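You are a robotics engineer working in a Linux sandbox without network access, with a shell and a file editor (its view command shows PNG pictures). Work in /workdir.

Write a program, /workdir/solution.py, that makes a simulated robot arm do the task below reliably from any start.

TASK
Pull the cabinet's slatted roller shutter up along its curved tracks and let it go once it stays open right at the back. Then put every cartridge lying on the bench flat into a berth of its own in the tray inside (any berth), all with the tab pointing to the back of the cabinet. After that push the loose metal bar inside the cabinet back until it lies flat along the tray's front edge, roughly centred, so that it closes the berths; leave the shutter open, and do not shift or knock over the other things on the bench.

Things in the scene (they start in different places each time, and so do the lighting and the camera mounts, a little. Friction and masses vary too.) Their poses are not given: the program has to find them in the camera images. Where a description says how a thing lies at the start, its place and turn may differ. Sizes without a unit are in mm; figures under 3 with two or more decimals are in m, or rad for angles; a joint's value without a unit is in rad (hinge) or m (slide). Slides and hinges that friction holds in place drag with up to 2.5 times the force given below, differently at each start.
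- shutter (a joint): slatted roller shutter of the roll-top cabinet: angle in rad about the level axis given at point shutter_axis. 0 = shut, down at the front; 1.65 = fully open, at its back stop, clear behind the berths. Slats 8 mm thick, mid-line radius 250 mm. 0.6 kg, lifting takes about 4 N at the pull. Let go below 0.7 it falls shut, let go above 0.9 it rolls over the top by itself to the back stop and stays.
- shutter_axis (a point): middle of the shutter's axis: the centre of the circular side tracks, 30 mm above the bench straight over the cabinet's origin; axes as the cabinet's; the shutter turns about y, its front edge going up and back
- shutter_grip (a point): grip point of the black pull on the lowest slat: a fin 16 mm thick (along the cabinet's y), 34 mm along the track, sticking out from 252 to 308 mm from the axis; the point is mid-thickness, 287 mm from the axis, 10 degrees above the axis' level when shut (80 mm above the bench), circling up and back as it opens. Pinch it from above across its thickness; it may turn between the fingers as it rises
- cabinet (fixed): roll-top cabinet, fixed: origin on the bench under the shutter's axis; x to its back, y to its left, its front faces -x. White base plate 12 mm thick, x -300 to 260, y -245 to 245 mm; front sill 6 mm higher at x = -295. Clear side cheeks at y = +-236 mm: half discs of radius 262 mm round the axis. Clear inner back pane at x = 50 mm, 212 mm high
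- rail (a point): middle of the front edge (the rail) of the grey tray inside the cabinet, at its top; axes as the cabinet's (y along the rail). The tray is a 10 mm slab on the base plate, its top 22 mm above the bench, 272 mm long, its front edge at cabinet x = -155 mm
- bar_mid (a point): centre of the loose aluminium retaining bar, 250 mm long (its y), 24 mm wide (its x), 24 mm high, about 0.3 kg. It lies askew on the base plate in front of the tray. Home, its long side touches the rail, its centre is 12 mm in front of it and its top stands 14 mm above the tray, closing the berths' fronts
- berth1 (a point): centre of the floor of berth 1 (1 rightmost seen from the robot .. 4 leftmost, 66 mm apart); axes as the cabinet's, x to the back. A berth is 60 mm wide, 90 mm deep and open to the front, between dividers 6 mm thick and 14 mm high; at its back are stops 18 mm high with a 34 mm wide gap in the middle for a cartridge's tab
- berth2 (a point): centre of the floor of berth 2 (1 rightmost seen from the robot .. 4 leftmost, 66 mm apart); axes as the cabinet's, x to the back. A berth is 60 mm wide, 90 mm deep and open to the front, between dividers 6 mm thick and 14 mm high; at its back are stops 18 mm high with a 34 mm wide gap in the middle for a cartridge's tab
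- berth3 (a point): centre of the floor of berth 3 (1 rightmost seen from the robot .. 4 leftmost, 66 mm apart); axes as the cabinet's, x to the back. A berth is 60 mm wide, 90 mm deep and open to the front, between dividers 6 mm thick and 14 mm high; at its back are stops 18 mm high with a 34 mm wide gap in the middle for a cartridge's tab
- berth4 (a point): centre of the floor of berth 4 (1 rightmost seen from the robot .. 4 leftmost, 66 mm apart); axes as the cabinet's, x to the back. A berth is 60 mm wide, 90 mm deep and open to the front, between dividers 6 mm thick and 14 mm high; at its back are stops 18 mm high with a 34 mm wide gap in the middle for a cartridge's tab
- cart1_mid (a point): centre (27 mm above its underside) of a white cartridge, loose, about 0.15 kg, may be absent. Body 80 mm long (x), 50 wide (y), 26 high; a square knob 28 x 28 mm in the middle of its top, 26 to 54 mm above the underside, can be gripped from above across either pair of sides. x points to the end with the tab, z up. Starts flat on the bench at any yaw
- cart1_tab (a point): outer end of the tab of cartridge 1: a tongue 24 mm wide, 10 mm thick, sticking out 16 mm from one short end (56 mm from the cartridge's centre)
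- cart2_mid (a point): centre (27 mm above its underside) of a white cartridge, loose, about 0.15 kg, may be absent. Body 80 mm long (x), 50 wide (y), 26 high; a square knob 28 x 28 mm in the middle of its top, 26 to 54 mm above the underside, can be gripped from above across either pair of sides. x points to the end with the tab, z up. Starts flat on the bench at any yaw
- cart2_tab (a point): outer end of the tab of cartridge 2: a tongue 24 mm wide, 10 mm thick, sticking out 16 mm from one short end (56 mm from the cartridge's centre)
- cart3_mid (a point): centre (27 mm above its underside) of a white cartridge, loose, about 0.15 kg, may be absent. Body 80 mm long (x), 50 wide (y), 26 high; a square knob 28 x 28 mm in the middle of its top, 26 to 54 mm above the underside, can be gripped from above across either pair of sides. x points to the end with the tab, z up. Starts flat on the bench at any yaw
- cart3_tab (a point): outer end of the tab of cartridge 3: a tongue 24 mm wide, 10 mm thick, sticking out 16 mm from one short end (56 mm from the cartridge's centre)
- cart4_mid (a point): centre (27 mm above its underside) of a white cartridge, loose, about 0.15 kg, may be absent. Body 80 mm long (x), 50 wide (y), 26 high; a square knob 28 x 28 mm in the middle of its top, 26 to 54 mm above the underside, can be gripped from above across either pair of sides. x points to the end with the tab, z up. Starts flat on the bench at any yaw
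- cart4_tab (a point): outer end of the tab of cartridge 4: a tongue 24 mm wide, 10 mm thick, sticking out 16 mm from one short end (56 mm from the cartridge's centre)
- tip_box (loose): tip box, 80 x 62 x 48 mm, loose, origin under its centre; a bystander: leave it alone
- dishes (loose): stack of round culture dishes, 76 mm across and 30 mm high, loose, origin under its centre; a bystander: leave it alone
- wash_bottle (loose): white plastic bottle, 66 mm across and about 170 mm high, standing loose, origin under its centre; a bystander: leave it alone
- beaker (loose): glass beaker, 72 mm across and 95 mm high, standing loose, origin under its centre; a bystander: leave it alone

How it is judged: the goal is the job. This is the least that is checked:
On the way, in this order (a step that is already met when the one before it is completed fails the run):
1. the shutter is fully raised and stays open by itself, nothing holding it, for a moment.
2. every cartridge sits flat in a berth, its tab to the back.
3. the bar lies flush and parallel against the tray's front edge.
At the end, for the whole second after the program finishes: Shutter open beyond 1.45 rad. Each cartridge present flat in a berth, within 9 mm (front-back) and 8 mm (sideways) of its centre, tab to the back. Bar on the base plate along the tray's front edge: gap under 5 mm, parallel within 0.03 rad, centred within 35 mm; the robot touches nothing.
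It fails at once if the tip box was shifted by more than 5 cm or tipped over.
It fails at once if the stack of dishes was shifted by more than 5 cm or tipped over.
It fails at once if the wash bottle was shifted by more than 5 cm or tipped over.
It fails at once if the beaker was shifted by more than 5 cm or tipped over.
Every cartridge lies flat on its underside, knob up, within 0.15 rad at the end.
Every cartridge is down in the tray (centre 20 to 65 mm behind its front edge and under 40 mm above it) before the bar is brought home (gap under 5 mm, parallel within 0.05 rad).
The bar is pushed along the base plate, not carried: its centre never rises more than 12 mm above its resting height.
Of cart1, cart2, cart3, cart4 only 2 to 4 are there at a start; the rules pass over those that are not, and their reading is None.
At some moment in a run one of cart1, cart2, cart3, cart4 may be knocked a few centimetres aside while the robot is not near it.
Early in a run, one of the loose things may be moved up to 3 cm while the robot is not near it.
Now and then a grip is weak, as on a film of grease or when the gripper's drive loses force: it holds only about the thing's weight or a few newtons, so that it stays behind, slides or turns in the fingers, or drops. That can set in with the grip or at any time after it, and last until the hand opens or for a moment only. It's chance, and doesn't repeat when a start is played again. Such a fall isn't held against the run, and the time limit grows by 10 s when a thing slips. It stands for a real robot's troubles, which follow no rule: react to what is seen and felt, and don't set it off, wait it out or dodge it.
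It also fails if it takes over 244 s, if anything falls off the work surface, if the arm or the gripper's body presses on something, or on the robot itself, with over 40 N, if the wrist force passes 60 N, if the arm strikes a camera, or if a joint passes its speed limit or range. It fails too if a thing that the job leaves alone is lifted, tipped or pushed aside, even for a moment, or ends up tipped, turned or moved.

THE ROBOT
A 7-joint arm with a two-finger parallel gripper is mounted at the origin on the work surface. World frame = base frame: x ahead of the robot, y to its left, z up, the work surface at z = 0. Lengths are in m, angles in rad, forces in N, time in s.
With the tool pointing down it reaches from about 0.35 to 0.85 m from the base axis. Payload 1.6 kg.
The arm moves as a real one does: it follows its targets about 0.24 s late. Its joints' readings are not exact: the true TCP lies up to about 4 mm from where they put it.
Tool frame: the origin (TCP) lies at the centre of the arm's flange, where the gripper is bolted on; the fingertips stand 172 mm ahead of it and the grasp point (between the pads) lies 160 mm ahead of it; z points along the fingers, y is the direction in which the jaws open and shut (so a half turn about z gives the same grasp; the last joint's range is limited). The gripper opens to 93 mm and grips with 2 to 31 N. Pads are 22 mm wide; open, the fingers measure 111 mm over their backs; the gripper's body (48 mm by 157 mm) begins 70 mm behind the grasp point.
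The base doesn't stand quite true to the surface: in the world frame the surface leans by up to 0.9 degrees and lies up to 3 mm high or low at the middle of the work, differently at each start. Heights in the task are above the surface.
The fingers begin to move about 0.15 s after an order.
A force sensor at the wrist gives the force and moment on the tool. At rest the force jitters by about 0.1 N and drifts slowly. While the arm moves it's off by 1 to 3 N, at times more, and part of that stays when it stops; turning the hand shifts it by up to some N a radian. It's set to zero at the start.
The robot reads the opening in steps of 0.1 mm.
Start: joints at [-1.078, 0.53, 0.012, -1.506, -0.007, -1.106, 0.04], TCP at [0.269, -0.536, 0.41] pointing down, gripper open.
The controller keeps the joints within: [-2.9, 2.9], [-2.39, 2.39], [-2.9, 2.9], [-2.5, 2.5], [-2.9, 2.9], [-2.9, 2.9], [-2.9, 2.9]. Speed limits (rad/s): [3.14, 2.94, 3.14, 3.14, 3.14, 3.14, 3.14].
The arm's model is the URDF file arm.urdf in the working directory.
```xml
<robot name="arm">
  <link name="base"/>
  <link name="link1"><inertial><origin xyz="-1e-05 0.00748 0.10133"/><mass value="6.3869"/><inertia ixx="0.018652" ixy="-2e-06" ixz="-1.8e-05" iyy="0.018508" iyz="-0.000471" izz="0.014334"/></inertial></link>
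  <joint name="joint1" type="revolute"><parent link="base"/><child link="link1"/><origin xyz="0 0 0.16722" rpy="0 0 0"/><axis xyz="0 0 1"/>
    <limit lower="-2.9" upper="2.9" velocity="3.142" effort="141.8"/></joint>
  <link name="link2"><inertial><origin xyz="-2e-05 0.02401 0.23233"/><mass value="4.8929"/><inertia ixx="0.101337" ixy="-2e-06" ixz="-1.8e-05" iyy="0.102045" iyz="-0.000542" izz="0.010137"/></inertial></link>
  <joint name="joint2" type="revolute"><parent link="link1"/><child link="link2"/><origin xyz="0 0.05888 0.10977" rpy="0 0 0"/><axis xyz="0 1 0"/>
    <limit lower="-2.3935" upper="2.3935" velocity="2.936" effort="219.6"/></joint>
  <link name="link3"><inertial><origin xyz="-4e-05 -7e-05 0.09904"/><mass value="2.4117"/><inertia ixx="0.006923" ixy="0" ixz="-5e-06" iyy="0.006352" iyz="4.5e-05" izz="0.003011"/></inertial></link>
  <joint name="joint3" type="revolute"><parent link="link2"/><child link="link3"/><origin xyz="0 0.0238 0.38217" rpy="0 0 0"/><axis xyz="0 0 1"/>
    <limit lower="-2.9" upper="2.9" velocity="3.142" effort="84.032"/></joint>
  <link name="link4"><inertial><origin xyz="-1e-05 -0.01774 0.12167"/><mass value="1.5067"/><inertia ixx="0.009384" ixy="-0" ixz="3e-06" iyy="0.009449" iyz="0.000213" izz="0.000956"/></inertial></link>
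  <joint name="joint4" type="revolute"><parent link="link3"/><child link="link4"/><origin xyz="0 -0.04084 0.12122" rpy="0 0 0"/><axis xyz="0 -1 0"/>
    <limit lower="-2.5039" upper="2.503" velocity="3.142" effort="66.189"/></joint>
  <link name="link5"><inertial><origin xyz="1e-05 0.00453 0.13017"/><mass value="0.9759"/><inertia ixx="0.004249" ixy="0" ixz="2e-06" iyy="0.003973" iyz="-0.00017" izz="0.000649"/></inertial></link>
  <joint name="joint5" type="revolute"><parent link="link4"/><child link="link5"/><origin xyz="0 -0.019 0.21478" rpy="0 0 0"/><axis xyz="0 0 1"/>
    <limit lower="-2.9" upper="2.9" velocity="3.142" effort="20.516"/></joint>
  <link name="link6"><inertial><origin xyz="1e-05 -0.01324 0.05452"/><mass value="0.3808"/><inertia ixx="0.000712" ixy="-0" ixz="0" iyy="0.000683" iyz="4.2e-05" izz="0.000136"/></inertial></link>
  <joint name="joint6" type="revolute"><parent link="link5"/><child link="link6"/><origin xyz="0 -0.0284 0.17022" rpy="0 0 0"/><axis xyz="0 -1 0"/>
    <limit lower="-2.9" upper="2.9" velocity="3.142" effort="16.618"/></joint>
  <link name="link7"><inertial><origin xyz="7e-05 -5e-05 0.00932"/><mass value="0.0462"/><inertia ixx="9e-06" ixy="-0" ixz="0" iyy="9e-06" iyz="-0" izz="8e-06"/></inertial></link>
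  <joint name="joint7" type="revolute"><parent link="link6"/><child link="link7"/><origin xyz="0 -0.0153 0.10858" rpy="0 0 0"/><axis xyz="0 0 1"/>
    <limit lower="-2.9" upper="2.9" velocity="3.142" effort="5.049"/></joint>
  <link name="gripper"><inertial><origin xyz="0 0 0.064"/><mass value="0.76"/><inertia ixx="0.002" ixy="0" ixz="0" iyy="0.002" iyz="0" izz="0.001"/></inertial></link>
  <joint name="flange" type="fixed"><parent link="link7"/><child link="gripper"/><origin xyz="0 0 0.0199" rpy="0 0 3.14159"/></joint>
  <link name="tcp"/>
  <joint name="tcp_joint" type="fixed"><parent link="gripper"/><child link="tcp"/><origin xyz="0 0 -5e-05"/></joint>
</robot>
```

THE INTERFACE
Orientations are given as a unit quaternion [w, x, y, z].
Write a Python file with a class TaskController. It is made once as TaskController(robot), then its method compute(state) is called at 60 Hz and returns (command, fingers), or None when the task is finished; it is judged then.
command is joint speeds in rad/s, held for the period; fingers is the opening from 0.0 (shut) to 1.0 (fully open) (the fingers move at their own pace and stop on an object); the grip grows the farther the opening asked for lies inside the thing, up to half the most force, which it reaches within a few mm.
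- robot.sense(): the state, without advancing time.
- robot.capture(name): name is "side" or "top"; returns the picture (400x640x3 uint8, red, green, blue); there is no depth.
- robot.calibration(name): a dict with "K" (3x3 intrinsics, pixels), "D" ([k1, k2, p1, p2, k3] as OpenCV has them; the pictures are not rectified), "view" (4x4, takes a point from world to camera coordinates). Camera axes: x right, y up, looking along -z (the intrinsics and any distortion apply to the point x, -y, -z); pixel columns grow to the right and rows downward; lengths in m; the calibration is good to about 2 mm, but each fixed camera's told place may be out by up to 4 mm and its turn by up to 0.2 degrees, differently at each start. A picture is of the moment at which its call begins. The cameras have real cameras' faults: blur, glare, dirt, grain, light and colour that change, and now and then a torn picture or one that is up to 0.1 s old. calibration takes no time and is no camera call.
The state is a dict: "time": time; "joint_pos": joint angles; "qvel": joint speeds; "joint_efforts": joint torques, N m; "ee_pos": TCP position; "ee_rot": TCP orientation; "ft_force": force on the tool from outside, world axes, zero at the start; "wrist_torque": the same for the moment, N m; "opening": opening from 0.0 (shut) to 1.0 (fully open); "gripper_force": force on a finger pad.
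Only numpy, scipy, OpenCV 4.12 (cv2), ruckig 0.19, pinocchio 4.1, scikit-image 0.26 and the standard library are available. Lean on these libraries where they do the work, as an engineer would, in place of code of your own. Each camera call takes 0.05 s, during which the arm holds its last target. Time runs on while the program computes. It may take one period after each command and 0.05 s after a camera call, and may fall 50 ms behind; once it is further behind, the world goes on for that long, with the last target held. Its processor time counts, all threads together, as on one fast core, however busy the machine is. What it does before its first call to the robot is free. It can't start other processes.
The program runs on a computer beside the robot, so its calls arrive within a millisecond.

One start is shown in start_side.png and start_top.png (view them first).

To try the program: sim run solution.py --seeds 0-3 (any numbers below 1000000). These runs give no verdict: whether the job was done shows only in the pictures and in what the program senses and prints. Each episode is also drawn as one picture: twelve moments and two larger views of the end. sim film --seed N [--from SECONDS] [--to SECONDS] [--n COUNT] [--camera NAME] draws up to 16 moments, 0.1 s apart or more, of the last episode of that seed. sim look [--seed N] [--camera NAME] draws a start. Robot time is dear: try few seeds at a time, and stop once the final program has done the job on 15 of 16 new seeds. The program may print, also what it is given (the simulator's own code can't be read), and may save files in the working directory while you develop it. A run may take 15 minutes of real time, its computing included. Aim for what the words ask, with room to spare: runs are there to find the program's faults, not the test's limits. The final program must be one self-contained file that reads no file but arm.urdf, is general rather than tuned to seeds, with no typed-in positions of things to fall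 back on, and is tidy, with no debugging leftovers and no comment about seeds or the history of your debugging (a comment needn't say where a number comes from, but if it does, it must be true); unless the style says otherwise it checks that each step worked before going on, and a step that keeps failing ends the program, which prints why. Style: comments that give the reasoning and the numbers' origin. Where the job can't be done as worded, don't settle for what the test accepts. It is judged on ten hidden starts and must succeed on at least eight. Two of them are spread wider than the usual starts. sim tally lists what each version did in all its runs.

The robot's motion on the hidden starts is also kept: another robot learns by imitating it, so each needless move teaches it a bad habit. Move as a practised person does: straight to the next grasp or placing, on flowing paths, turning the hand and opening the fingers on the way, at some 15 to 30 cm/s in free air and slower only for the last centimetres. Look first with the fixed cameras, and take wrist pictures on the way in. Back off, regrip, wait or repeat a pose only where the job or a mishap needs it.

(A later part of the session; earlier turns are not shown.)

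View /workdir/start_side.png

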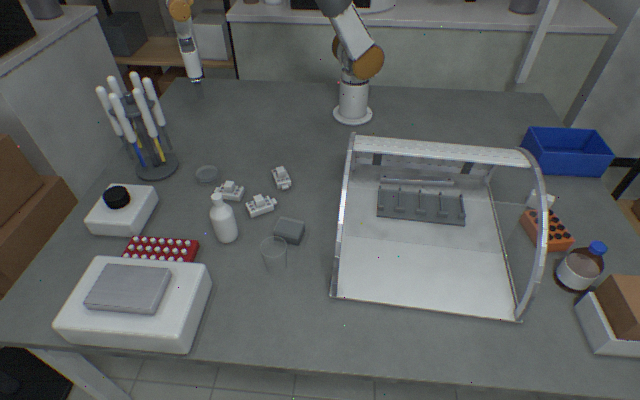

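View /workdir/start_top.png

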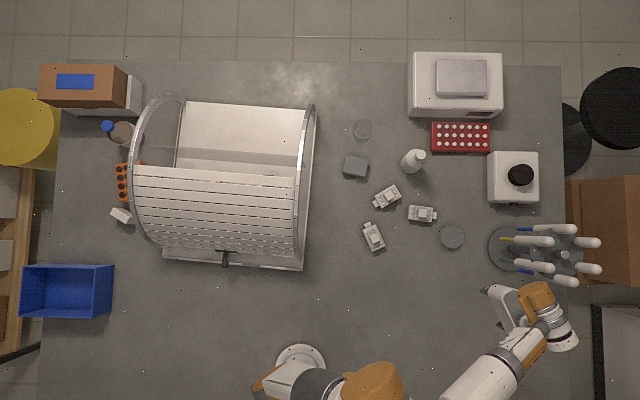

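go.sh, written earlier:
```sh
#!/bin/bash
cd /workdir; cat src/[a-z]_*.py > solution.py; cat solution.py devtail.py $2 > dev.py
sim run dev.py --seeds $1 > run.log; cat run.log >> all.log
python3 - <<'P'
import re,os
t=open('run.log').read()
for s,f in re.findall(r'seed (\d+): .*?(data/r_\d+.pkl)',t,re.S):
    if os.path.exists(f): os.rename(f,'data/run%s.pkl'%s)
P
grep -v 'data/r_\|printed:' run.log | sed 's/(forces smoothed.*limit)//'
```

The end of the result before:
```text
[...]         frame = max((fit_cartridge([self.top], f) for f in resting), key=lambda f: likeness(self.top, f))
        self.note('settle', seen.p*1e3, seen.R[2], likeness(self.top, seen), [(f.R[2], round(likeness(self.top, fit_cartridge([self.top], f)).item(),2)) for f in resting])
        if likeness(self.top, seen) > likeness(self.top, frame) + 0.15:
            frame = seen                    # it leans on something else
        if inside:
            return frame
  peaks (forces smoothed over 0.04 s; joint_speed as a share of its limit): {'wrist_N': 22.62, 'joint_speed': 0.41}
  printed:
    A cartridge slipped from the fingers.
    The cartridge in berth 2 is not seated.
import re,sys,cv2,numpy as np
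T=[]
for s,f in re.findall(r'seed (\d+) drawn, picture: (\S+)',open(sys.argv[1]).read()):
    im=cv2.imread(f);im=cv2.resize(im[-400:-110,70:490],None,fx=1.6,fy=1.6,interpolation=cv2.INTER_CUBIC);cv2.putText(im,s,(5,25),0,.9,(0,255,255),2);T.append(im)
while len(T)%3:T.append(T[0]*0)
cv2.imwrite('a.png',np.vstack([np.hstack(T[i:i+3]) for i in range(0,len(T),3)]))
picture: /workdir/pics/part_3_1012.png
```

View /workdir/pics/part_3_1012.png

```bash
cd /workdir && cat go.sh show.py; ./go.sh 1010,1012,1015; cat run.log | cut -c1-260
```

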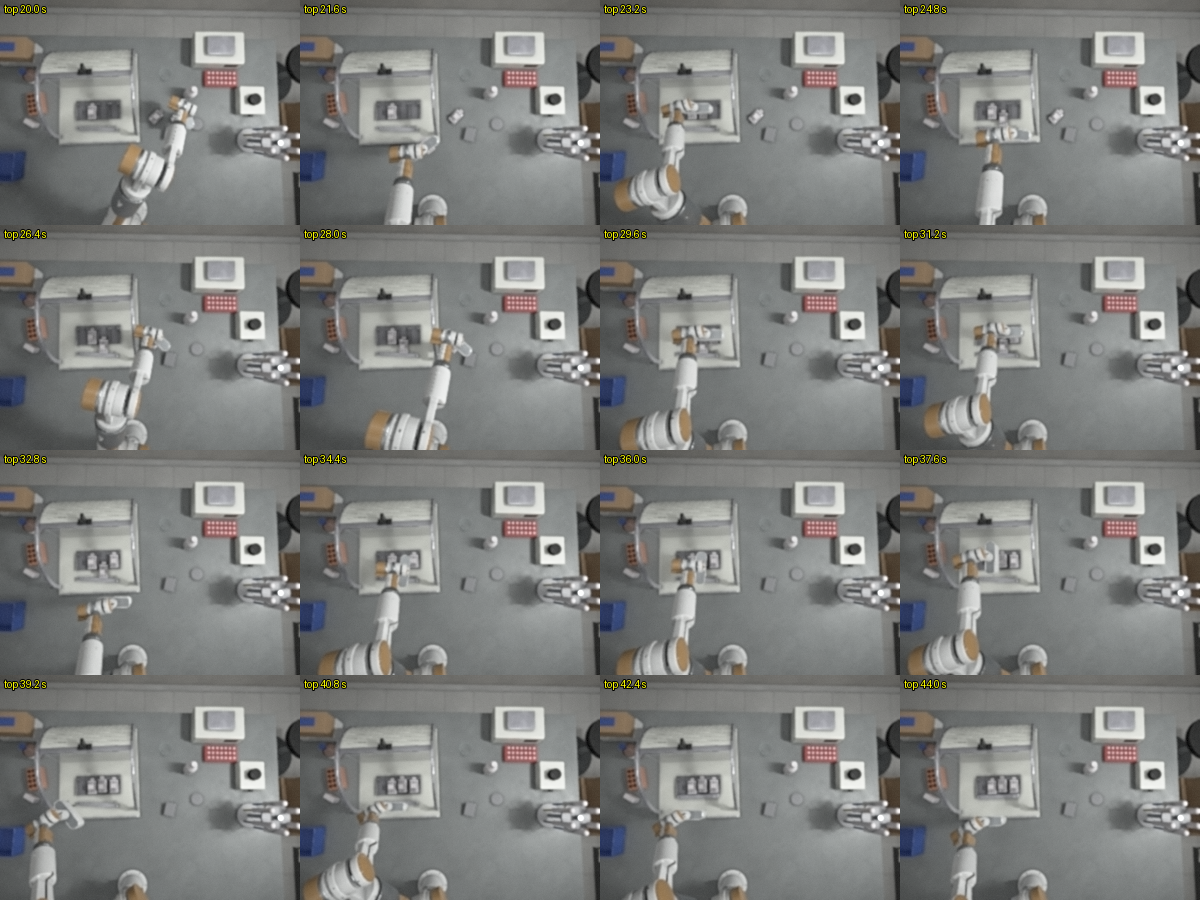

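```text
#!/bin/bash
cd /workdir; bash build.sh; cat full.py devtail.py $2 > dev.py
python3 lint.py || exit 1
sim run dev.py --seeds $1 > run.log; cat run.log >> all.log
python3 - <<'P'
import re,os
t=open('run.log').read()
for s,f in re.findall(r'seed (\d+): .*?(data/r_\d+.pkl)',t,re.S):
    if os.path.exists(f): os.rename(f,'data/run%s.pkl'%s)
P
grep -v 'data/r_\|printed:' run.log | sed 's/(forces smoothed.*limit)//'
import sys
from util import *
from solution import *
d=pickle.load(open('data/run%s.pkl'%sys.argv[1],'rb'));F=Frame(*d['cab']);k=d['cams']['top'];c=Camera(k[0],k[1],Frame(k[2],k[3]));T=[]
for t0 in map(float,sys.argv[2:]):
    im=np.mean([p for t,n,p in d['pics'] if n=='top' and abs(t-t0)<.15],0).astype(np.float32)
    T.append(cv2.resize(cv2.getRectSubPix(im,(130,90),tuple(c.project(F([-.16,0,.03])))),None,fx=6,fy=6,interpolation=cv2.INTER_CUBIC))
while len(T)%2:T.append(T[0]*0)
save('a.png',np.vstack([np.hstack(T[i:i+2]) for i in range(0,len(T),2)]))
seed 1010: ran (45.1 s, 1.05 s of it while the program computed)
  peaks : {'wrist_N': 21.75, 'joint_speed': 0.68}
    0.0 survey [0.67 0.23 0.  ] 0.08 3 [-1.69 -1.32 -1.58]
    6.9 loose [array([ 458.59, -328.23,   -0.97,    2.43]), array([ 628.56, -126.87,    0.16,   -0.19]), array([ 639.97, -274.1 ,   -0.2 ,    2.57])] bottle [ 743.   -365.     -0.08] off [-0.   -2.09 -0.  ]
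    6.9 plan [ 0.46 -0.33  0.04  2.43  0.  ] [0.55 0.25 0.07 0.08 0.  ] 2 4.77
    14.9 put [ 0.49 -0.01  2.06] [-0.55 -0.22  2.34]
    14.9 loose [array([ 628.55, -126.78,    0.16,   -0.18]), array([ 640.25, -273.78,   -0.2 ,    2.55])] bottle [ 743.   -365.     -0.08] off [-0.   -2.09 -0.  ]
    14.9 plan [ 0.63 -0.13  0.05 -0.18  0.  ] [0.56 0.19 0.07 0.08 0.  ] 1 0.57
    18.6 berth 2 -1.95 -1.91 0.00 0.50 0.29
    22.5 put [0.55 0.1  0.51] [-1.26  0.35  4.83]
    22.5 loose [array([ 640.98, -274.55,   -0.2 ,    2.56])] bottle [ 743.   -365.     -0.08] off [-0.   -2.09 -0.  ]
    22.5 plan [ 0.64 -0.28  0.04  2.56  0.  ] [0.56 0.12 0.07 0.08 0.  ] 0 5.03
    26.4 berth 1 -1.83 -1.01 -0.00 0.53 0.34
    26.4 berth 2 -1.67 -1.91 0.00 0.50 0.35
    30.7 put [ 0.65 -0.05  0.22] [-2.28  0.24  8.04]
    30.7 loose [] bottle [ 743.   -365.     -0.08] off [-0.   -2.09 -0.  ]
    30.7 bar [-208.     9.5   16. ] 0.82
    32.6 berth 0 -0.67 -1.33 -0.00 0.57 0.37
    32.6 berth 1 -1.40 1.08 -0.08 0.11 0.10
    32.6 berth 2 -2.39 -1.78 0.00 0.45 0.30
    33.7 berth 0 -0.70 -1.33 -0.00 0.57 0.36
    33.7 berth 1 -1.82 0.43 -0.07 0.10 0.09
    33.7 berth 2 -1.95 -1.95 0.01 0.43 0.27
    33.7 berth 0 -0.69 -1.33 -0.00 0.57 0.37
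    33.7 berth 1 -1.50 0.82 -0.08 0.11 0.10
    33.7 berth 2 -1.97 -2.03 0.01 0.42 0.26
    The cartridge in berth 2 is not seated.
    33.7 loose [] bottle [ 743.   -365.     -0.08] off [-0.   -2.09 -0.  ]
    33.7 pattern 0.15
    33.7 bar [-208.     9.5   16. ] 0.84
    33.7 settle [511.94 188.82  37.89] [0.03 0.09 1.  ] 0.39 [(array([-0.19,  0.  ,  0.98]), 0.37), (array([0.17, 0.  , 0.99]), 0.41), (array([-0.19,  0.01,  0.98]), 0.38), (array([-0.19,  0.01,  0.98]), 0.37), (array([0.19, 0.01, 0.98]), 0.41)]
    33.7 plan [0.51 0.19 0.07 0.07 0.17] [0.56 0.19 0.07 0.08 0.  ] 1 0.18
    38.3 put [0.28 0.25 3.98] [-1.19  0.51  2.61]
    38.3 loose [] bottle [ 743.   -365.     -0.08] off [-0.   -2.09 -0.  ]
    39.9 berth 0 -0.75 -0.92 -0.01 0.55 0.36
    39.9 berth 1 -2.36 -1.09 0.00 0.54 0.36
    39.9 berth 2 -1.78 -2.11 -0.00 0.49 0.31
    39.9 bar [-209.5    9.5    0. ] 0.84
    41.0 berth 0 -0.73 -0.95 -0.01 0.55 0.37
    41.0 berth 1 -2.53 -1.09 -0.00 0.55 0.38
    41.0 berth 2 -2.21 -1.94 -0.00 0.50 0.31
    42.7 push True -1.98 [-6.53 -0.47  5.79]
    43.6 berth 0 -0.54 -0.86 -0.01 0.50 0.28
    43.6 berth 1 -2.30 -1.17 0.01 0.50 0.31
    43.6 berth 2 -1.76 -2.09 0.00 0.48 0.27
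    43.6 bar after [-167.5    2.     0. ] 0.87 True
    Done: 3 cartridges are berthed, the bar is home and the shutter is open.
seed 1012: ran (66.83 s, 5.69 s of it while the program computed)
  peaks : {'wrist_N': 27.82, 'joint_speed': 0.61}
    0.0 survey [0.68 0.23 0.  ] 0.06 3 [-2.43 -1.37 -1.77]
    6.9 loose [array([ 361.5 , -431.04,    6.6 ,    0.9 ]), array([ 555.6 , -277.08,    4.42,    1.9 ]), array([ 553.72, -129.49,    3.34,   -0.74])] bottle [ 698.04 -332.92    4.06] off [-0.   -0.93 -0.  ]
    6.9 plan [ 0.36 -0.43  0.05  0.9   0.  ] [0.57 0.25 0.07 0.06 0.  ] 2 1.70
    15.5 put [ 0.67 -0.03  0.22] [-1.42  0.87  4.19]
    15.6 loose [array([ 553.64, -129.47,    3.36,   -0.74]), array([ 555.47, -276.76,    4.42,    1.89])] bottle [ 698.04 -332.92    4.06] off [-0.   -0.93 -0.  ]
    15.6 plan [ 0.56 -0.28  0.05  1.89  0.  ] [0.58 0.19 0.07 0.06 0.  ] 1 3.77
    19.4 berth 2 -2.71 -0.71 0.01 0.57 0.28
    23.4 put [ 0.71  0.23 -0.52] [-1.39  1.04  4.36]
    23.4 loose [array([ 553.71, -129.47,    3.36,   -0.74])] bottle [ 698.04 -332.92    4.06] off [-0.   -0.93 -0.  ]
    23.4 plan [ 0.55 -0.13  0.05 -0.74  0.  ] [0.58 0.12 0.07 0.06 0.  ] 0 1.73
    26.7 berth 1 2.87 -0.66 0.02 0.00 0.00
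    26.7 berth 2 -1.78 0.20 -0.00 0.59 0.29
    26.7 berth 1 2.62 -0.99 0.02 0.00 0.00
    26.7 berth 2 -1.72 0.25 -0.00 0.59 0.29
    The cartridge in berth 2 is not seated.
    30.6 put [0.77 0.29 0.12] [0.06 1.12 5.09]
    32.3 loose [] bottle [ 698.04 -332.92    4.06] off [-0.   -0.93 -0.  ]
    32.3 pattern 0.14
    32.3 bar [-214.     6.5  -80. ] 0.69
    32.3 settle [521.33 184.12  37.6 ] [0.07 0.15 0.99] 0.44 [(array([0.33, 0.23, 0.91]), 0.37), (array([0.18, 0.18, 0.97]), 0.47), (array([-0.2 , -0.01,  0.98]), 0.35), (array([-0.19,  0.23,  0.95]), 0.37), (array([0.21, 0.26, 0.94]), 0.42)]
    32.3 plan [0.52 0.18 0.07 0.02 0.18] [0.58 0.19 0.07 0.06 0.  ] 1 2.70
    36.7 put [0.87 0.1  4.81] [-0.18  1.09  5.22]
    36.7 loose [] bottle [ 698.04 -332.92    4.06] off [-0.   -0.93 -0.  ]
    The hand met something on its way.
    37.1 berth 0 -0.02 -0.36 0.02 0.45 0.28
    37.1 berth 1 -1.05 0.19 -0.01 0.18 0.10
    37.1 berth 2 3.39 2.61 -0.03 0.17 0.12
    37.1 berth 0 -0.01 -0.40 0.02 0.45 0.28
    37.1 berth 1 -1.31 -0.37 -0.01 0.16 0.09
    37.1 berth 2 3.94 2.64 -0.03 0.16 0.09
    The cartridge in berth 2 is not seated.
    37.1 loose [] bottle [ 698.04 -332.92    4.06] off [-0.   -0.93 -0.  ]
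    39.9 pattern 0.07
    39.9 bar [-215.5    6.5  -96. ] 0.62
    39.9 settle [566.87 172.78  40.25] [-0.17 -0.25  0.95] 0.00 [(array([ 0.01, -0.21,  0.98]), 0.33), (array([-0.  , -0.35,  0.94]), 0.33), (array([ 0.  , -0.35,  0.94]), 0.34), (array([-0. , -0.6,  0.8]), 0.0), (array([ 0.01, -0.09,  1.  ]), 0.0)]
    39.9 plan [ 0.57  0.19  0.07  1.59 -0.36] [0.58 0.19 0.07 1.63 0.  ] 1 5.46
    45.4 put [ 0.35  0.27 12.23] [-1.71 -1.06 10.1 ]
    45.4 loose [] bottle [ 698.04 -332.92    4.06] off [-0.   -0.93 -0.  ]
    The hand met something on its way.
    45.8 berth 0 0.11 -0.91 0.01 0.57 0.38
    45.8 berth 1 -2.73 2.50 -0.11 0.03 0.03
    45.8 berth 2 4.46 1.64 0.02 0.08 0.11
    45.8 berth 0 0.12 -0.91 0.01 0.57 0.38
    45.8 berth 1 -1.39 2.08 -0.05 0.03 0.03
    45.8 berth 2 4.38 1.96 0.01 0.07 0.12
    The cartridge in berth 2 is not seated.
    45.8 loose [] bottle [ 698.04 -332.92    4.06] off [-0.   -0.93 -0.  ]
    48.6 pattern 0.11
    48.6 bar [-215.5    6.5  -96. ] 0.63
    48.6 settle [576.96 200.72  47.88] [0.11 0.29 0.95] 0.59 [(array([-0.01,  0.29,  0.96]), 0.61), (array([-0.  ,  0.29,  0.96]), 0.61), (array([-0.  ,  0.29,  0.96]), 0.64), (array([-0.  ,  0.28,  0.96]), 0.62), (array([-0.  ,  0.28,  0.96]), 0.62)]
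    48.6 plan [0.58 0.19 0.07 1.62 0.3 ] [0.58 0.19 0.07 1.63 0.  ] 1 5.10
    54.5 put [0.47 0.32 1.98] [-1.1   1.36  4.81]
    54.5 loose [] bottle [ 698.04 -332.92    4.06] off [-0.   -0.93 -0.  ]
    The hand met something on its way.
    54.9 berth 0 0.25 -0.48 0.01 0.54 0.37
    54.9 berth 1 -0.87 -1.05 0.01 0.32 0.21
    54.9 berth 2 4.75 1.70 0.02 0.10 0.09
    54.9 berth 0 0.23 -0.49 0.01 0.54 0.37
    54.9 berth 1 -0.56 -0.86 0.01 0.31 0.19
    54.9 berth 2 5.09 1.52 0.04 0.09 0.08
    The cartridge in berth 3 is not seated.
    54.9 loose [] bottle [ 698.04 -332.92    4.06] off [-0.   -0.93 -0.  ]
    54.9 bar [-215.5    8.  -112. ] 0.51
    54.9 settle [611.21 303.54  76.73] [ 0.99 -0.02  0.16] 0.00 [(array([ 1.  , -0.02,  0.01]), 0.0), (array([ 1.  , -0.01, -0.01]), 0.0), (array([ 1.  , -0.01, -0.01]), 0.0), (array([ 1.  , -0.01,  0.08]), 0.44), (array([ 0.99, -0.01,  0.15]), 0.0)]
    54.9 plan [0.6  0.35 0.07 1.93 0.  ] [ 0.36 -0.43  0.07  1.63  0.94] None 1.24
    The fingers did not close squarely on the cartridge.
    59.9 loose [] bottle [ 698.04 -332.92    4.06] off [-0.   -0.93 -0.  ]
    59.9 pattern 0.11
    59.9 bar [-215.5    6.5  -80. ] 0.62
    59.9 settle [564.25 232.13  40.44] [-0.15 -0.14  0.98] 0.00 [(array([-0.  , -0.62,  0.79]), 0.22), (array([-0.01, -0.67,  0.75]), 0.21), (array([ 0.  , -0.58,  0.82]), 0.0), (array([-0.  , -0.41,  0.91]), 0.0), (array([-0.  , -0.38,  0.92]), 0.0)]
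    59.9 plan [ 0.57  0.26  0.08  1.62 -0.42] [0.57 0.25 0.07 1.63 0.25] 2 11.26
    64.7 put [ 0.62 -0.28 14.01] [-0.68 -2.3   3.65]
    64.8 loose [] bottle [ 698.04 -332.92    4.06] off [-0.   -0.93 -0.  ]
    The hand met something on its way.
    65.2 berth 0 0.21 -0.50 0.01 0.55 0.37
    65.2 berth 1 -0.27 1.47 -0.01 0.56 0.32
    65.2 berth 2 0.10 0.19 0.00 0.26 0.26
    65.2 berth 0 0.25 -0.49 0.01 0.54 0.36
    65.2 berth 1 -0.47 0.22 -0.00 0.54 0.32
    65.2 berth 2 -0.18 0.07 0.01 0.28 0.28
    The cartridge in berth 3 is not seated.
    Stopped: the cartridges would not stay seated.
seed 1015: stopped at 86.03 s: the program stopped with an error, or used up its computing time (86.03 s, 6.75 s of it while the program computed)
  peaks : {'wrist_N': 37.92, 'joint_speed': 0.73}
    Traceback (most recent call last):
      File "/workdir/dev.py", line 1485, in compute
        pickle.dump(dict(log=s.log,pics=s.pics,cab=(s.cabinet.R,s.cabinet.p),cams={n:(k.K,k.D,k.frame.R,k.frame.p) for n,k in s.cameras.items()}),open(s.fn,'wb'))
        ~~~~~~~~~~~^^^^^^^^^^^^^^^^^^^^^^^^^^^^^^^^^^^^^^^^^^^^^^^^^^^^^^^^^^^^^^^^^^^^^^^^^^^^^^^^^^^^^^^^^^^^^^^^^^^^^^^^^^^^^^^^^^^^^^^^^^^^^^^^^^^^^^^^^^^^^^^
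    OSError: [Errno 27] File too large
    0.0 survey [0.66 0.22 0.  ] -0.07 4 [-1.61 -1.85 -1.39 -1.29]
    7.0 loose [array([ 514.52, -188.89,   -3.18,    2.94]), array([ 526.9 , -324.42,   -4.49,   -0.48]), array([531.43, -91.98,  -2.08,   0.01]), array([ 664.98, -172.42,   -2.06,    2.52])] bottle [ 722.02 -337.96   -3.39] off [-0. -2. -0.]
    7.0 plan [ 0.51 -0.19  0.04 -0.2   0.  ] [0.55 0.32 0.07 3.08 0.  ] 3 4.52
    14.8 put [ 0.21 -0.22  4.23] [-2.31 -0.98  5.28]
    14.8 loose [array([ 527.31, -324.84,   -4.49,   -0.47]), array([531.25, -92.  ,  -2.08,   0.02]), array([ 665.1 , -172.28,   -2.06,    2.53])] bottle [ 722.02 -337.96   -3.39] off [-0. -2. -0.]
    14.8 plan [ 0.53 -0.09  0.04  1.59  0.  ] [0.55 0.26 0.07 1.51 0.  ] 2 6.14
    18.5 berth 3 -3.94 -0.56 0.00 0.35 0.25
    22.5 put [ 0.27 -0.16 -0.2 ] [-3.26 -0.27  8.  ]
    22.5 loose [array([ 527.24, -324.57,   -4.49,   -0.48]), array([ 665.36, -172.28,   -2.06,    2.52])] bottle [ 722.02 -337.96   -3.39] off [-0. -2. -0.]
    22.5 plan [ 0.53 -0.33  0.04 -0.48  0.  ] [ 0.55  0.19  0.07 -0.07  0.  ] 1 2.57
    26.6 berth 2 -2.97 -1.47 -0.02 0.44 0.33
    26.6 berth 3 -4.05 -0.91 0.00 0.38 0.28
    30.8 put [ 0.28 -0.01 -1.4 ] [-1.52 -0.29  4.27]
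    30.8 loose [array([ 664.72, -172.31,   -2.06,    2.5 ])] bottle [ 722.02 -337.96   -3.39] off [-0. -2. -0.]
    30.8 plan [ 0.66 -0.17  0.04  2.5   0.  ] [ 0.54  0.13  0.07 -0.07  0.  ] 0 5.32
    34.6 berth 1 -0.28 -0.42 0.01 0.54 0.39
    34.6 berth 2 -2.93 -1.67 -0.02 0.47 0.36
    34.6 berth 3 -4.26 -0.88 0.00 0.40 0.29
    39.1 put [ 0.25  0.01 -1.1 ] [-1.24  0.44  2.15]
    39.1 loose [] bottle [ 722.02 -337.96   -3.39] off [-0. -2. -0.]
    39.1 bar [-214.  -13.   40.] 0.60
    40.9 berth 0 -4.84 -1.10 0.00 0.52 0.35
    40.9 berth 1 -1.16 1.14 -0.03 0.20 0.15
    40.9 berth 2 -3.42 -3.23 0.00 0.33 0.21
    40.9 berth 3 -4.19 -0.96 0.00 0.40 0.29
    42.0 berth 0 -4.87 -0.77 -0.01 0.45 0.31
    42.0 berth 1 -1.23 1.20 -0.03 0.18 0.15
    42.0 berth 2 -2.82 -3.12 -0.01 0.29 0.20
    42.0 berth 3 -4.82 -1.34 -0.00 0.39 0.28
    42.0 berth 0 -4.84 -0.73 -0.01 0.46 0.32
    42.0 berth 1 -1.02 1.26 -0.03 0.18 0.15
    42.0 berth 2 -2.76 -2.92 -0.01 0.29 0.20
    42.0 berth 3 -4.71 -1.43 -0.00 0.38 0.27
    The cartridge in berth 2 is not seated.
    42.0 loose [] bottle [ 725.02 -337.96   -3.37] off [-0. -2. -0.]
    42.0 pattern 0.17
    42.0 bar [-214.  -13.   40.] 0.77
    42.0 settle [533.45 168.47  49.5 ] [-0.28 -0.09  0.95] 0.00 [(array([-0.  , -0.15,  0.99]), 0.0), (array([ 0.01, -0.34,  0.94]), 0.25), (array([ 0.01, -0.33,  0.94]), 0.05), (array([0.01, 0.  , 1.  ]), 0.0), (array([-0.14,  0.07,  0.99]), 0.0)]
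    42.0 plan [ 0.54  0.19  0.09 -0.01  0.  ] [ 0.55  0.19  0.07 -0.07  0.  ] 1 5.31
    46.2 put [ 0.15 -0.38 18.31] [-1.68  0.02  7.48]
    46.2 loose [] bottle [ 722.02 -337.96   -3.39] off [-0. -2. -0.]
    The hand met something on its way.
    46.6 berth 0 -5.15 -1.41 -0.01 0.38 0.26
    46.6 berth 1 2.68 0.73 -0.05 0.22 0.04
    46.6 berth 2 -0.87 0.89 0.08 0.05 0.00
    46.6 berth 3 -0.73 -0.74 0.01 0.00 0.00
    46.6 berth 0 -5.03 -1.45 -0.01 0.39 0.27
    46.6 berth 1 2.76 0.64 -0.04 0.22 0.04
    46.6 berth 2 -0.43 0.84 0.09 0.05 0.00
    46.6 berth 3 -0.25 0.27 0.04 0.00 0.00
    The cartridge in berth 2 is not seated.
    46.6 loose [] bottle [ 722.02 -337.96   -3.39] off [-0. -2. -0.]
    49.5 pattern 0.16
    49.5 bar [-215.5  -13.    40. ] 0.81
    49.5 settle [548.82 193.33  24.64] [-0.01  0.01  1.  ] 0.56 [(array([0.01, 0.01, 1.  ]), 0.55), (array([0.01, 0.01, 1.  ]), 0.56), (array([0.01, 0.01, 1.  ]), 0.56), (array([0.01, 0.01, 1.  ]), 0.56), (array([-0.01,  0.05,  1.  ]), 0.55)]
    49.5 plan [ 0.55  0.19  0.07 -0.09  0.  ] [ 0.55  0.19  0.07 -0.07  0.  ] 1 0.91
    54.9 put [0.14 0.04 0.83] [-0.68 -0.44  3.58]
    54.9 loose [] bottle [ 722.02 -337.96   -3.39] off [-0. -2. -0.]
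    The hand met something on its way.
    55.3 berth 0 -5.01 -1.69 -0.01 0.38 0.28
    55.3 berth 1 0.47 1.53 -0.02 0.18 0.05
    55.3 berth 2 -0.32 -0.66 -0.01 0.12 0.05
    55.3 berth 3 -5.30 0.87 0.03 0.12 0.07
    55.3 berth 0 -4.68 -1.71 -0.02 0.38 0.29
    55.3 berth 1 0.41 1.65 -0.03 0.17 0.04
    55.3 berth 2 -0.22 -0.73 -0.02 0.11 0.05
    55.3 berth 3 -5.15 1.03 0.04 0.11 0.07
    The cartridge in berth 2 is not seated.
    55.3 loose [] bottle [ 722.02 -337.96   -3.39] off [-0. -2. -0.]
    58.2 pattern 0.19
    58.2 bar [-215.5  -13.    40. ] 0.81
    58.2 settle [545.65 192.89  25.36] [ 0.03 -0.01  1.  ] 0.54 [(array([0.01, 0.  , 1.  ]), 0.55), (array([0.01, 0.  , 1.  ]), 0.53), (array([0.01, 0.  , 1.  ]), 0.53), (array([0.01, 0.  , 1.  ]), 0.53), (array([0.01, 0.  , 1.  ]), 0.53)]
    58.2 plan [ 0.54  0.19  0.07 -0.06  0.  ] [ 0.55  0.19  0.07 -0.07  0.  ] 1 0.67
    A cartridge slipped from the fingers.
    62.4 drop [-112.64  -35.74   92.64]
< truncated lines 234-325 >
...-0.47  5.79]
    43.6 berth 0 -0.54 -0.86 -0.01 0.50 0.28
    43.6 berth 1 -2.30 -1.17 0.01 0.50 0.31
    43.6 berth 2 -1.76 -2.09 0.00 0.48 0.27
    43.6 bar after [-167.5    2.     0. ] 0.87 True
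    Done: 3 cartridges are berthed, the bar is home and the shutter is open.
seed 1012: ran (66.83 s, 5.69 s of it while the program computed)
  peaks (forces smoothed over 0.04 s; joint_speed as a share of its limit): {'wrist_N': 27.82, 'joint_speed': 0.61}
  printed:
    data/r_1799222287877716442.pkl
    0.0 survey [0.68 0.23 0.  ] 0.06 3 [-2.43 -1.37 -1.77]
    6.9 loose [array([ 361.5 , -431.04,    6.6 ,    0.9 ]), array([ 555.6 , -277.08,    4.42,    1.9 ]), array([ 553.72, -129.49,    3.34,   -0.74])] bottle [ 698.04 -332.92    4.06] off [-0.   -0.93 -0.  ]
    6.9 plan [ 0.36 -0.43  0.05  0.9   0.  ] [0.57 0.25 0.07 0.06 0.  ] 2 1.70
    15.5 put [ 0.67 -0.03  0.22] [-1.42  0.87  4.19]
    15.6 loose [array([ 553.64, -129.47,    3.36,   -0.74]), array([ 555.47, -276.76,    4.42,    1.89])] bottle [ 698.04 -332.92    4.06] off [-0.   -0.93 -0.  ]
    15.6 plan [ 0.56 -0.28  0.05  1.89  0.  ] [0.58 0.19 0.07 0.06 0.  ] 1 3.77
    19.4 berth 2 -2.71 -0.71 0.01 0.57 0.28
    23.4 put [ 0.71  0.23 -0.52] [-1.39  1.04  4.36]
    23.4 loose [array([ 553.71, -129.47,    3.36,   -0.74])] bottle [ 698.04 -332.92    4.06] off [-0.   -0.93 -0.  ]
    23.4 plan [ 0.55 -0.13  0.05 -0.74  0.  ] [0.58 0.12 0.07 0.06 0.  ] 0 1.73
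    26.7 berth 1 2.87 -0.66 0.02 0.00 0.00
    26.7 berth 2 -1.78 0.20 -0.00 0.59 0.29
    26.7 berth 1 2.62 -0.99 0.02 0.00 0.00
    26.7 berth 2 -1.72 0.25 -0.00 0.59 0.29
    The cartridge in berth 2 is not seated.
    30.6 put [0.77 0.29 0.12] [0.06 1.12 5.09]
    32.3 loose [] bottle [ 698.04 -332.92    4.06] off [-0.   -0.93 -0.  ]
    32.3 pattern 0.14
    32.3 bar [-214.     6.5  -80. ] 0.69
    32.3 settle [521.33 184.12  37.6 ] [0.07 0.15 0.99] 0.44 [(array([0.33, 0.23, 0.91]), 0.37), (array([0.18, 0.18, 0.97]), 0.47), (array([-0.2 , -0.01,  0.98]), 0.35), (array([-0.19,  0.23,  0.95]), 0.37), (array([0.21, 0.26, 0.94]), 0.42)]
    32.3 plan [0.52 0.18 0.07 0.02 0.18] [0.58 0.19 0.07 0.06 0.  ] 1 2.70
    36.7 put [0.87 0.1  4.81] [-0.18  1.09  5.22]
    36.7 loose [] bottle [ 698.04 -332.92    4.06] off [-0.   -0.93 -0.  ]
    The hand met something on its way.
    37.1 berth 0 -0.02 -0.36 0.02 0.45 0.28
    37.1 berth 1 -1.05 0.19 -0.01 0.18 0.10
    37.1 berth 2 3.39 2.61 -0.03 0.17 0.12
    37.1 berth 0 -0.01 -0.40 0.02 0.45 0.28
    37.1 berth 1 -1.31 -0.37 -0.01 0.16 0.09
    37.1 berth 2 3.94 2.64 -0.03 0.16 0.09
    The cartridge in berth 2 is not seated.
    37.1 loose [] bottle [ 698.04 -332.92    4.06] off [-0.   -0.93 -0.  ]
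    39.9 pattern 0.07
    39.9 bar [-215.5    6.5  -96. ] 0.62
    39.9 settle [566.87 172.78  40.25] [-0.17 -0.25  0.95] 0.00 [(array([ 0.01, -0.21,  0.98]), 0.33), (array([-0.  , -0.35,  0.94]), 0.33), (array([ 0.  , -0.35,  0.94]), 0.34), (array([-0. , -0.6,  0.8]), 0.0), (array([ 0.01, -0.09,  1.  ]), 0.0)]
    39.9 plan [ 0.57  0.19  0.07  1.59 -0.36] [0.58 0.19 0.07 1.63 0.  ] 1 5.46
    45.4 put [ 0.35  0.27 12.23] [-1.71 -1.06 10.1 ]
    45.4 loose [] bottle [ 698.04 -332.92    4.06] off [-0.   -0.93 -0.  ]
    The hand met something on its way.
    45.8 berth 0 0.11 -0.91 0.01 0.57 0.38
    45.8 berth 1 -2.73 2.50 -0.11 0.03 0.03
    45.8 berth 2 4.46 1.64 0.02 0.08 0.11
    45.8 berth 0 0.12 -0.91 0.01 0.57 0.38
    45.8 berth 1 -1.39 2.08 -0.05 0.03 0.03
    45.8 berth 2 4.38 1.96 0.01 0.07 0.12
    The cartridge in berth 2 is not seated.
    45.8 loose [] bottle [ 698.04 -332.92    4.06] off [-0.   -0.93 -0.  ]
    48.6 pattern 0.11
    48.6 bar [-215.5    6.5  -96. ] 0.63
    48.6 settle [576.96 200.72  47.88] [0.11 0.29 0.95] 0.59 [(array([-0.01,  0.29,  0.96]), 0.61), (array([-0.  ,  0.29,  0.96]), 0.61), (array([-0.  ,  0.29,  0.96]), 0.64), (array([-0.  ,  0.28,  0.96]), 0.62), (array([-0.  ,  0.28,  0.96]), 0.62)]
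    48.6 plan [0.58 0.19 0.07 1.62 0.3 ] [0.58 0.19 0.07 1.63 0.  ] 1 5.10
    54.5 put [0.47 0.32 1.98] [-1.1   1.36  4.81]
    54.5 loose [] bottle [ 698.04 -332.92    4.06] off [-0.   -0.93 -0.  ]
    The hand met something on its way.
    54.9 berth 0 0.25 -0.48 0.01 0.54 0.37
    54.9 berth 1 -0.87 -1.05 0.01 0.32 0.21
    54.9 berth 2 4.75 1.70 0.02 0.10 0.09
    54.9 berth 0 0.23 -0.49 0.01 0.54 0.37
    54.9 berth 1 -0.56 -0.86 0.01 0.31 0.19
    54.9 berth 2 5.09 1.52 0.04 0.09 0.08
    The cartridge in berth 3 is not seated.
    54.9 loose [] bottle [ 698.04 -332.92    4.06] off [-0.   -0.93 -0.  ]
    54.9 bar [-215.5    8.  -112. ] 0.51
    54.9 settle [611.21 303.54  76.73] [ 0.99 -0.02  0.16] 0.00 [(array([ 1.  , -0.02,  0.01]), 0.0), (array([ 1.  , -0.01, -0.01]), 0.0), (array([ 1.  , -0.01, -0.01]), 0.0), (array([ 1.  , -0.01,  0.08]), 0.44), (array([ 0.99, -0.01,  0.15]), 0.0)]
    54.9 plan [0.6  0.35 0.07 1.93 0.  ] [ 0.36 -0.43  0.07  1.63  0.94] None 1.24
    The fingers did not close squarely on the cartridge.
    59.9 loose [] bottle [ 698.04 -332.92    4.06] off [-0.   -0.93 -0.  ]
    59.9 pattern 0.11
    59.9 bar [-215.5    6.5  -80. ] 0.62
    59.9 settle [564.25 232.13  40.44] [-0.15 -0.14  0.98] 0.00 [(array([-0.  , -0.62,  0.79]), 0.22), (array([-0.01, -0.67,  0.75]), 0.21), (array([ 0.  , -0.58,  0.82]), 0.0), (array([-0.  , -0.41,  0.91]), 0.0), (array([-0.  , -0.38,  0.92]), 0.0)]
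    59.9 plan [ 0.57  0.26  0.08  1.62 -0.42] [0.57 0.25 0.07 1.63 0.25] 2 11.26
    64.7 put [ 0.62 -0.28 14.01] [-0.68 -2.3   3.65]
    64.8 loose [] bottle [ 698.04 -332.92    4.06] off [-0.   -0.93 -0.  ]
    The hand met something on its way.
    65.2 berth 0 0.21 -0.50 0.01 0.55 0.37
    65.2 berth 1 -0.27 1.47 -0.01 0.56 0.32
    65.2 berth 2 0.10 0.19 0.00 0.26 0.26
    65.2 berth 0 0.25 -0.49 0.01 0.54 0.36
    65.2 berth 1 -0.47 0.22 -0.00 0.54 0.32
    65.2 berth 2 -0.18 0.07 0.01 0.28 0.28
    The cartridge in berth 3 is not seated.
    Stopped: the cartridges would not stay seated.
seed 1015: stopped at 86.03 s: the program stopped with an error, or used up its computing time (86.03 s, 6.75 s of it while the program computed)
  peaks (forces smoothed over 0.04 s; joint_speed as a share of its limit): {'wrist_N': 37.92, 'joint_speed': 0.73}
  printed:
    Traceback (most recent call last):
      File "/workdir/dev.py", line 1485, in compute
        pickle.dump(dict(log=s.log,pics=s.pics,cab=(s.cabinet.R,s.cabinet.p),cams={n:(k.K,k.D,k.frame.R,k.frame.p) for n,k in s.cameras.items()}),open(s.fn,'wb'))
        ~~~~~~~~~~~^^^^^^^^^^^^^^^^^^^^^^^^^^^^^^^^^^^^^^^^^^^^^^^^^^^^^^^^^^^^^^^^^^^^^^^^^^^^^^^^^^^^^^^^^^^^^^^^^^^^^^^^^^^^^^^^^^^^^^^^^^^^^^^^^^^^^^^^^^^^^^^
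    OSError: [Errno 27] File too large
    data/r_1799222287845739125.pkl
    0.0 survey [0.66 0.22 0.  ] -0.07 4 [-1.61 -1.85 -1.39 -1.29]
    7.0 loose [array([ 514.52, -188.89,   -3.18,    2.94]), array([ 526.9 , -324.42,   -4.49,   -0.48]), array([531.43, -91.98,  -2.08,   0.01]), array([ 664.98, -172.42,   -2.06,    2.52])] bottle [ 722.02 -337.96   -3.39] off [-0. -2. -0.]
    7.0 plan [ 0.51 -0.19  0.04 -0.2   0.  ] [0.55 0.32 0.07 3.08 0.  ] 3 4.52
    14.8 put [ 0.21 -0.22  4.23] [-2.31 -0.98  5.28]
    14.8 loose [array([ 527.31, -324.84,   -4.49,   -0.47]), array([531.25, -92.  ,  -2.08,   0.02]), array([ 665.1 , -172.28,   -2.06,    2.53])] bottle [ 722.02 -337.96   -3.39] off [-0. -2. -0.]
    14.8 plan [ 0.53 -0.09  0.04  1.59  0.  ] [0.55 0.26 0.07 1.51 0.  ] 2 6.14
    18.5 berth 3 -3.94 -0.56 0.00 0.35 0.25
    22.5 put [ 0.27 -0.16 -0.2 ] [-3.26 -0.27  8.  ]
    22.5 loose [array([ 527.24, -324.57,   -4.49,   -0.48]), array([ 665.36, -172.28,   -2.06,    2.52])] bottle [ 722.02 -337.96   -3.39] off [-0. -2. -0.]
    22.5 plan [ 0.53 -0.33  0.04 -0.48  0.  ] [ 0.55  0.19  0.07 -0.07  0.  ] 1 2.57
    26.6 berth 2 -2.97 -1.47 -0.02 0.44 0.33
    26.6 berth 3 -4.05 -0.91 0.00 0.38 0.28
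    30.8 put [ 0.28 -0.01 -1.4 ] [-1.52 -0.29  4.27]
    30.8 loose [array([ 664.72, -172.31,   -2.06,    2.5 ])] bottle [ 722.02 -337.96   -3.39] off [-0. -2. -0.]
    30.8 plan [ 0.66 -0.17  0.04  2.5   0.  ] [ 0.54  0.13  0.07 -0.07  0.  ] 0 5.32
    34.6 berth 1 -0.28 -0.42 0.01 0.54 0.39
    34.6 berth 2 -2.93 -1.67 -0.02 0.47 0.36
    34.6 berth 3 -4.26 -0.88 0.00 0.40 0.29
    39.1 put [ 0.25  0.01 -1.1 ] [-1.24  0.44  2.15]
    39.1 loose [] bottle [ 722.02 -337.96   -3.39] off [-0. -2. -0.]
    39.1 bar [-214.  -13.   40.] 0.60
    40.9 berth 0 -4.84 -1.10 0.00 0.52 0.35
    40.9 berth 1 -1.16 1.14 -0.03 0.20 0.15
    40.9 berth 2 -3.42 -3.23 0.00 0.33 0.21
    40.9 berth 3 -4.19 -0.96 0.00 0.40 0.29
    42.0 berth 0 -4.87 -0.77 -0.01 0.45 0.31
    42.0 berth 1 -1.23 1.20 -0.03 0.18 0.15
    42.0 berth 2 -2.82 -3.12 -0.01 0.29 0.20
    42.0 berth 3 -4.82 -1.34 -0.00 0.39 0.28
    42.0 berth 0 -4.84 -0.73 -0.01 0.46 0.32
    42.0 berth 1 -1.02 1.26 -0.03 0.18 0.15
    42.0 berth 2 -2.76 -2.92 -0.01 0.29 0.20
    42.0 berth 3 -4.71 -1.43 -0.00 0.38 0.27
    The cartridge in berth 2 is not seated.
    42.0 loose [] bottle [ 725.02 -337.96   -3.37] off [-0. -2. -0.]
    42.0 pattern 0.17
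    42.0 bar [-214.  -13.   40.] 0.77
    42.0 settle [533.45 168.47  49.5 ] [-0.28 -0.09  0.95] 0.00 [(array([-0.  , -0.15,  0.99]), 0.0), (array([ 0.01, -0.34,  0.94]), 0.25), (array([ 0.01, -0.33,  0.94]), 0.05), (array([0.01, 0.  , 1.  ]), 0.0), (array([-0.14,  0.07,  0.99]), 0.0)]
    42.0 plan [ 0.54  0.19  0.09 -0.01  0.  ] [ 0.55  0.19  0.07 -0.07  0.  ] 1 5.31
    46.2 put [ 0.15 -0.38 18.31] [-1.68  0.02  7.48]
    46.2 loose [] bottle [ 722.02 -337.96   -3.39] off [-0. -2. -0.]
    The hand met something on its way.
    46.6 berth 0 -5.15 -1.41 -0.01 0.38 0.26
    46.6 berth 1 2.68 0.73 -0.05 0.22 0.04
    46.6 berth 2 -0.87 0.89 0.08 0.05 0.00
    46.6 berth 3 -0.73 -0.74 0.01 0.00 0.00
    46.6 berth 0 -5.03 -1.45 -0.01 0.39 0.27
    46.6 berth 1 2.76 0.64 -0.04 0.22 0.04
    46.6 berth 2 -0.43 0.84 0.09 0.05 0.00
    46.6 berth 3 -0.25 0.27 0.04 0.00 0.00
    The cartridge in berth 2 is not seated.
    46.6 loose [] bottle [ 722.02 -337.96   -3.39] off [-0. -2. -0.]
    49.5 pattern 0.16
    49.5 bar [-215.5  -13.    40. ] 0.81
    49.5 settle [548.82 193.33  24.64] [-0.01  0.01  1.  ] 0.56 [(array([0.01, 0.01, 1.  ]), 0.55), (array([0.01, 0.01, 1.  ]), 0.56), (array([0.01, 0.01, 1.  ]), 0.56), (array([0.01, 0.01, 1.  ]), 0.56), (array([-0.01,  0.05,  1.  ]), 0.55)]
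    49.5 plan [ 0.55  0.19  0.07 -0.09  0.  ] [ 0.55  0.19  0.07 -0.07  0.  ] 1 0.91
    54.9 put [0.14 0.04 0.83] [-0.68 -0.44  3.58]
    54.9 loose [] bottle [ 722.02 -337.96   -3.39] off [-0. -2. -0.]
    The hand met something on its way.
    55.3 berth 0 -5.01 -1.69 -0.01 0.38 0.28
    55.3 berth 1 0.47 1.53 -0.02 0.18 0.05
    55.3 berth 2 -0.32 -0.66 -0.01 0.12 0.05
    55.3 berth 3 -5.30 0.87 0.03 0.12 0.07
    55.3 berth 0 -4.68 -1.71 -0.02 0.38 0.29
    55.3 berth 1 0.41 1.65 -0.03 0.17 0.04
    55.3 berth 2 -0.22 -0.73 -0.02 0.11 0.05
    55.3 berth 3 -5.15 1.03 0.04 0.11 0.07
    The cartridge in berth 2 is not seated.
    55.3 loose [] bottle [ 722.02 -337.96   -3.39] off [-0. -2. -0.]
    58.2 pattern 0.19
    58.2 bar [-215.5  -13.    40. ] 0.81
    58.2 settle [545.65 192.89  25.36] [ 0.03 -0.01  1.  ] 0.54 [(array([0.01, 0.  , 1.  ]), 0.55), (array([0.01, 0.  , 1.  ]), 0.53), (array([0.01, 0.  , 1.  ]), 0.53), (array([0.01, 0.  , 1.  ]), 0.53), (array([0.01, 0.  , 1.  ]), 0.53)]
    58.2 plan [ 0.54  0.19  0.07 -0.06  0.  ] [ 0.55  0.19  0.07 -0.07  0.  ] 1 0.67
    A cartridge slipped from the fingers.
    62.4 drop [-112.64  -35.74   92.64]
    63.7 loose [] bottle [ 722.02 -337.96   -3.39] off [-0. -2. -0.]
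    63.7 pattern 0.13
    63.7 bar [-214.  -13.   40.] 0.76
    63.7 settle [533.3  166.94  49.62] [-0.13 -0.2   0.97] 0.00 [(array([ 0.  , -0.17,  0.98]), 0.0), (array([ 0.01, -0.4 ,  0.92]), 0.0), (array([-0.  , -0.37,  0.93]), 0.0), (array([ 0.02, -0.86,  0.51]), 0.0), (array([-0.08, -0.85,  0.51]), 0.0)]
    63.7 plan [ 0.54  0.17  0.09 -0.09  0.  ] [ 0.55  0.19  0.07 -0.07  0.  ] 1 2.93
    A cartridge slipped from the fingers.
    66.3 drop [-117.12  -47.55   91.49]
    68.0 loose [] bottle [ 722.02 -337.96   -3.39] off [-0. -2. -0.]
    68.0 pattern 0.16
    68.0 bar [-214.   -14.5   40. ] 0.65
    68.0 settle [534.88 165.8   54.28] [-0.24 -0.14  0.96] 0.00 [(array([0.01, 0.  , 1.  ]), 0.0), (array([-0.01, -0.17,  0.99]), 0.0), (array([ 0.  , -0.16,  0.99]), 0.0), (array([ 0.01, -0.94,  0.33]), 0.0), (array([ 0.01, -0.95,  0.32]), 0.0)]
    68.0 plan [ 0.54  0.17  0.09 -0.07  0.  ] [ 0.55  0.19  0.07 -0.07  0.  ] 1 0.29
    The fingers did not close squarely on the cartridge.
    72.2 loose [] bottle [ 722.02 -337.96   -3.39] off [-0. -2. -0.]
    72.2 pattern 0.14
    72.2 bar [-214.  -13.   40.] 0.76
    72.2 settle [535.45 166.87  51.32] [-0.13 -0.13  0.98] 0.00 [(array([ 0.01, -0.09,  1.  ]), 0.0), (array([ 0.01, -0.26,  0.97]), 0.0), (array([ 0.  , -0.25,  0.97]), 0.0), (array([-0.  , -0.96,  0.29]), 0.0), (array([-0.  , -0.96,  0.29]), 0.0)]
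    72.2 plan [ 0.54  0.17  0.09  1.5  -0.09] [0.55 0.19 0.07 1.51 0.  ] 1 5.97
    The fingers did not close squarely on the cartridge.
    The hand met something on its way.
    76.0 loose [] bottle [ 722.02 -337.96   -3.39] off [-0. -2. -0.]
    76.0 pattern 0.23
    76.0 bar [-214.   -14.5   40. ] 0.79
    76.0 settle [550.24 193.08  79.98] [-0.03  0.21 -0.98] 0.40 [(array([-0.  , -0.01, -1.  ]), 0.35), (array([-0.  , -0.01, -1.  ]), 0.34), (array([-0.  , -0.01, -1.  ]), 0.34), (array([-0.  , -0.01, -1.  ]), 0.35), (array([-0.  , -0.01, -1.  ]), 0.35)]
    76.0 plan [0.56 0.19 0.07 3.02 0.25] [ 0.53 -0.09  0.05 -2.67 -1.1 ] None 27.24
    The fingers did not close squarely on the cartridge.
    81.0 loose [] bottle [ 722.02 -337.96   -3.39] off [-0. -2. -0.]
    81.0 pattern 0.08
    81.0 bar [-214.  -13.   40.] 0.80
    81.0 settle [550.77 194.59  40.22] [-0.01  0.23  0.97] 0.61 [(array([0., 0., 1.]), 0.55), (array([-0.18,  0.08,  0.98]), 0.55), (array([0., 0., 1.]), 0.55), (array([0.01, 0.07, 1.  ]), 0.58), (array([-0.17,  0.16,  0.97]), 0.58)]
    81.0 plan [0.55 0.19 0.07 3.08 0.  ] [0.55 0.19 0.07 3.08 0.  ] 1 2.15
    85.4 put [ 0.05 -0.15  2.09] [-2.65 -0.79  8.74]
    85.4 loose [] bottle [ 722.02 -337.96   -3.39] off [-0. -2. -0.]
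    The hand met something on its way.
    85.8 berth 0 -4.73 -1.28 -0.01 0.38 0.29
    85.8 berth 1 0.24 1.79 -0.04 0.18 0.05
    85.8 berth 2 -1.83 -0.69 -0.01 0.10 0.00
    85.8 berth 3 -5.10 1.69 0.08 0.10 0.05
    85.8 berth 0 -4.85 -1.30 -0.01 0.37 0.28
    85.8 berth 1 0.14 1.71 -0.04 0.17 0.05
    85.8 berth 2 -0.47 -0.44 -0.01 0.09 0.00
    85.8 berth 3 -4.90 1.78 0.07 0.11 0.05
    The cartridge in berth 2 is not seated.
    Stopped: the cartridges would not stay seated.
seed 1010 drawn, picture: /workdir/pics/film_106_1010.png
seed 1012 drawn, picture: /workdir/pics/film_106_1012.png
seed 1015 drawn, picture: /workdir/pics/film_106_1015.png
3 run
```

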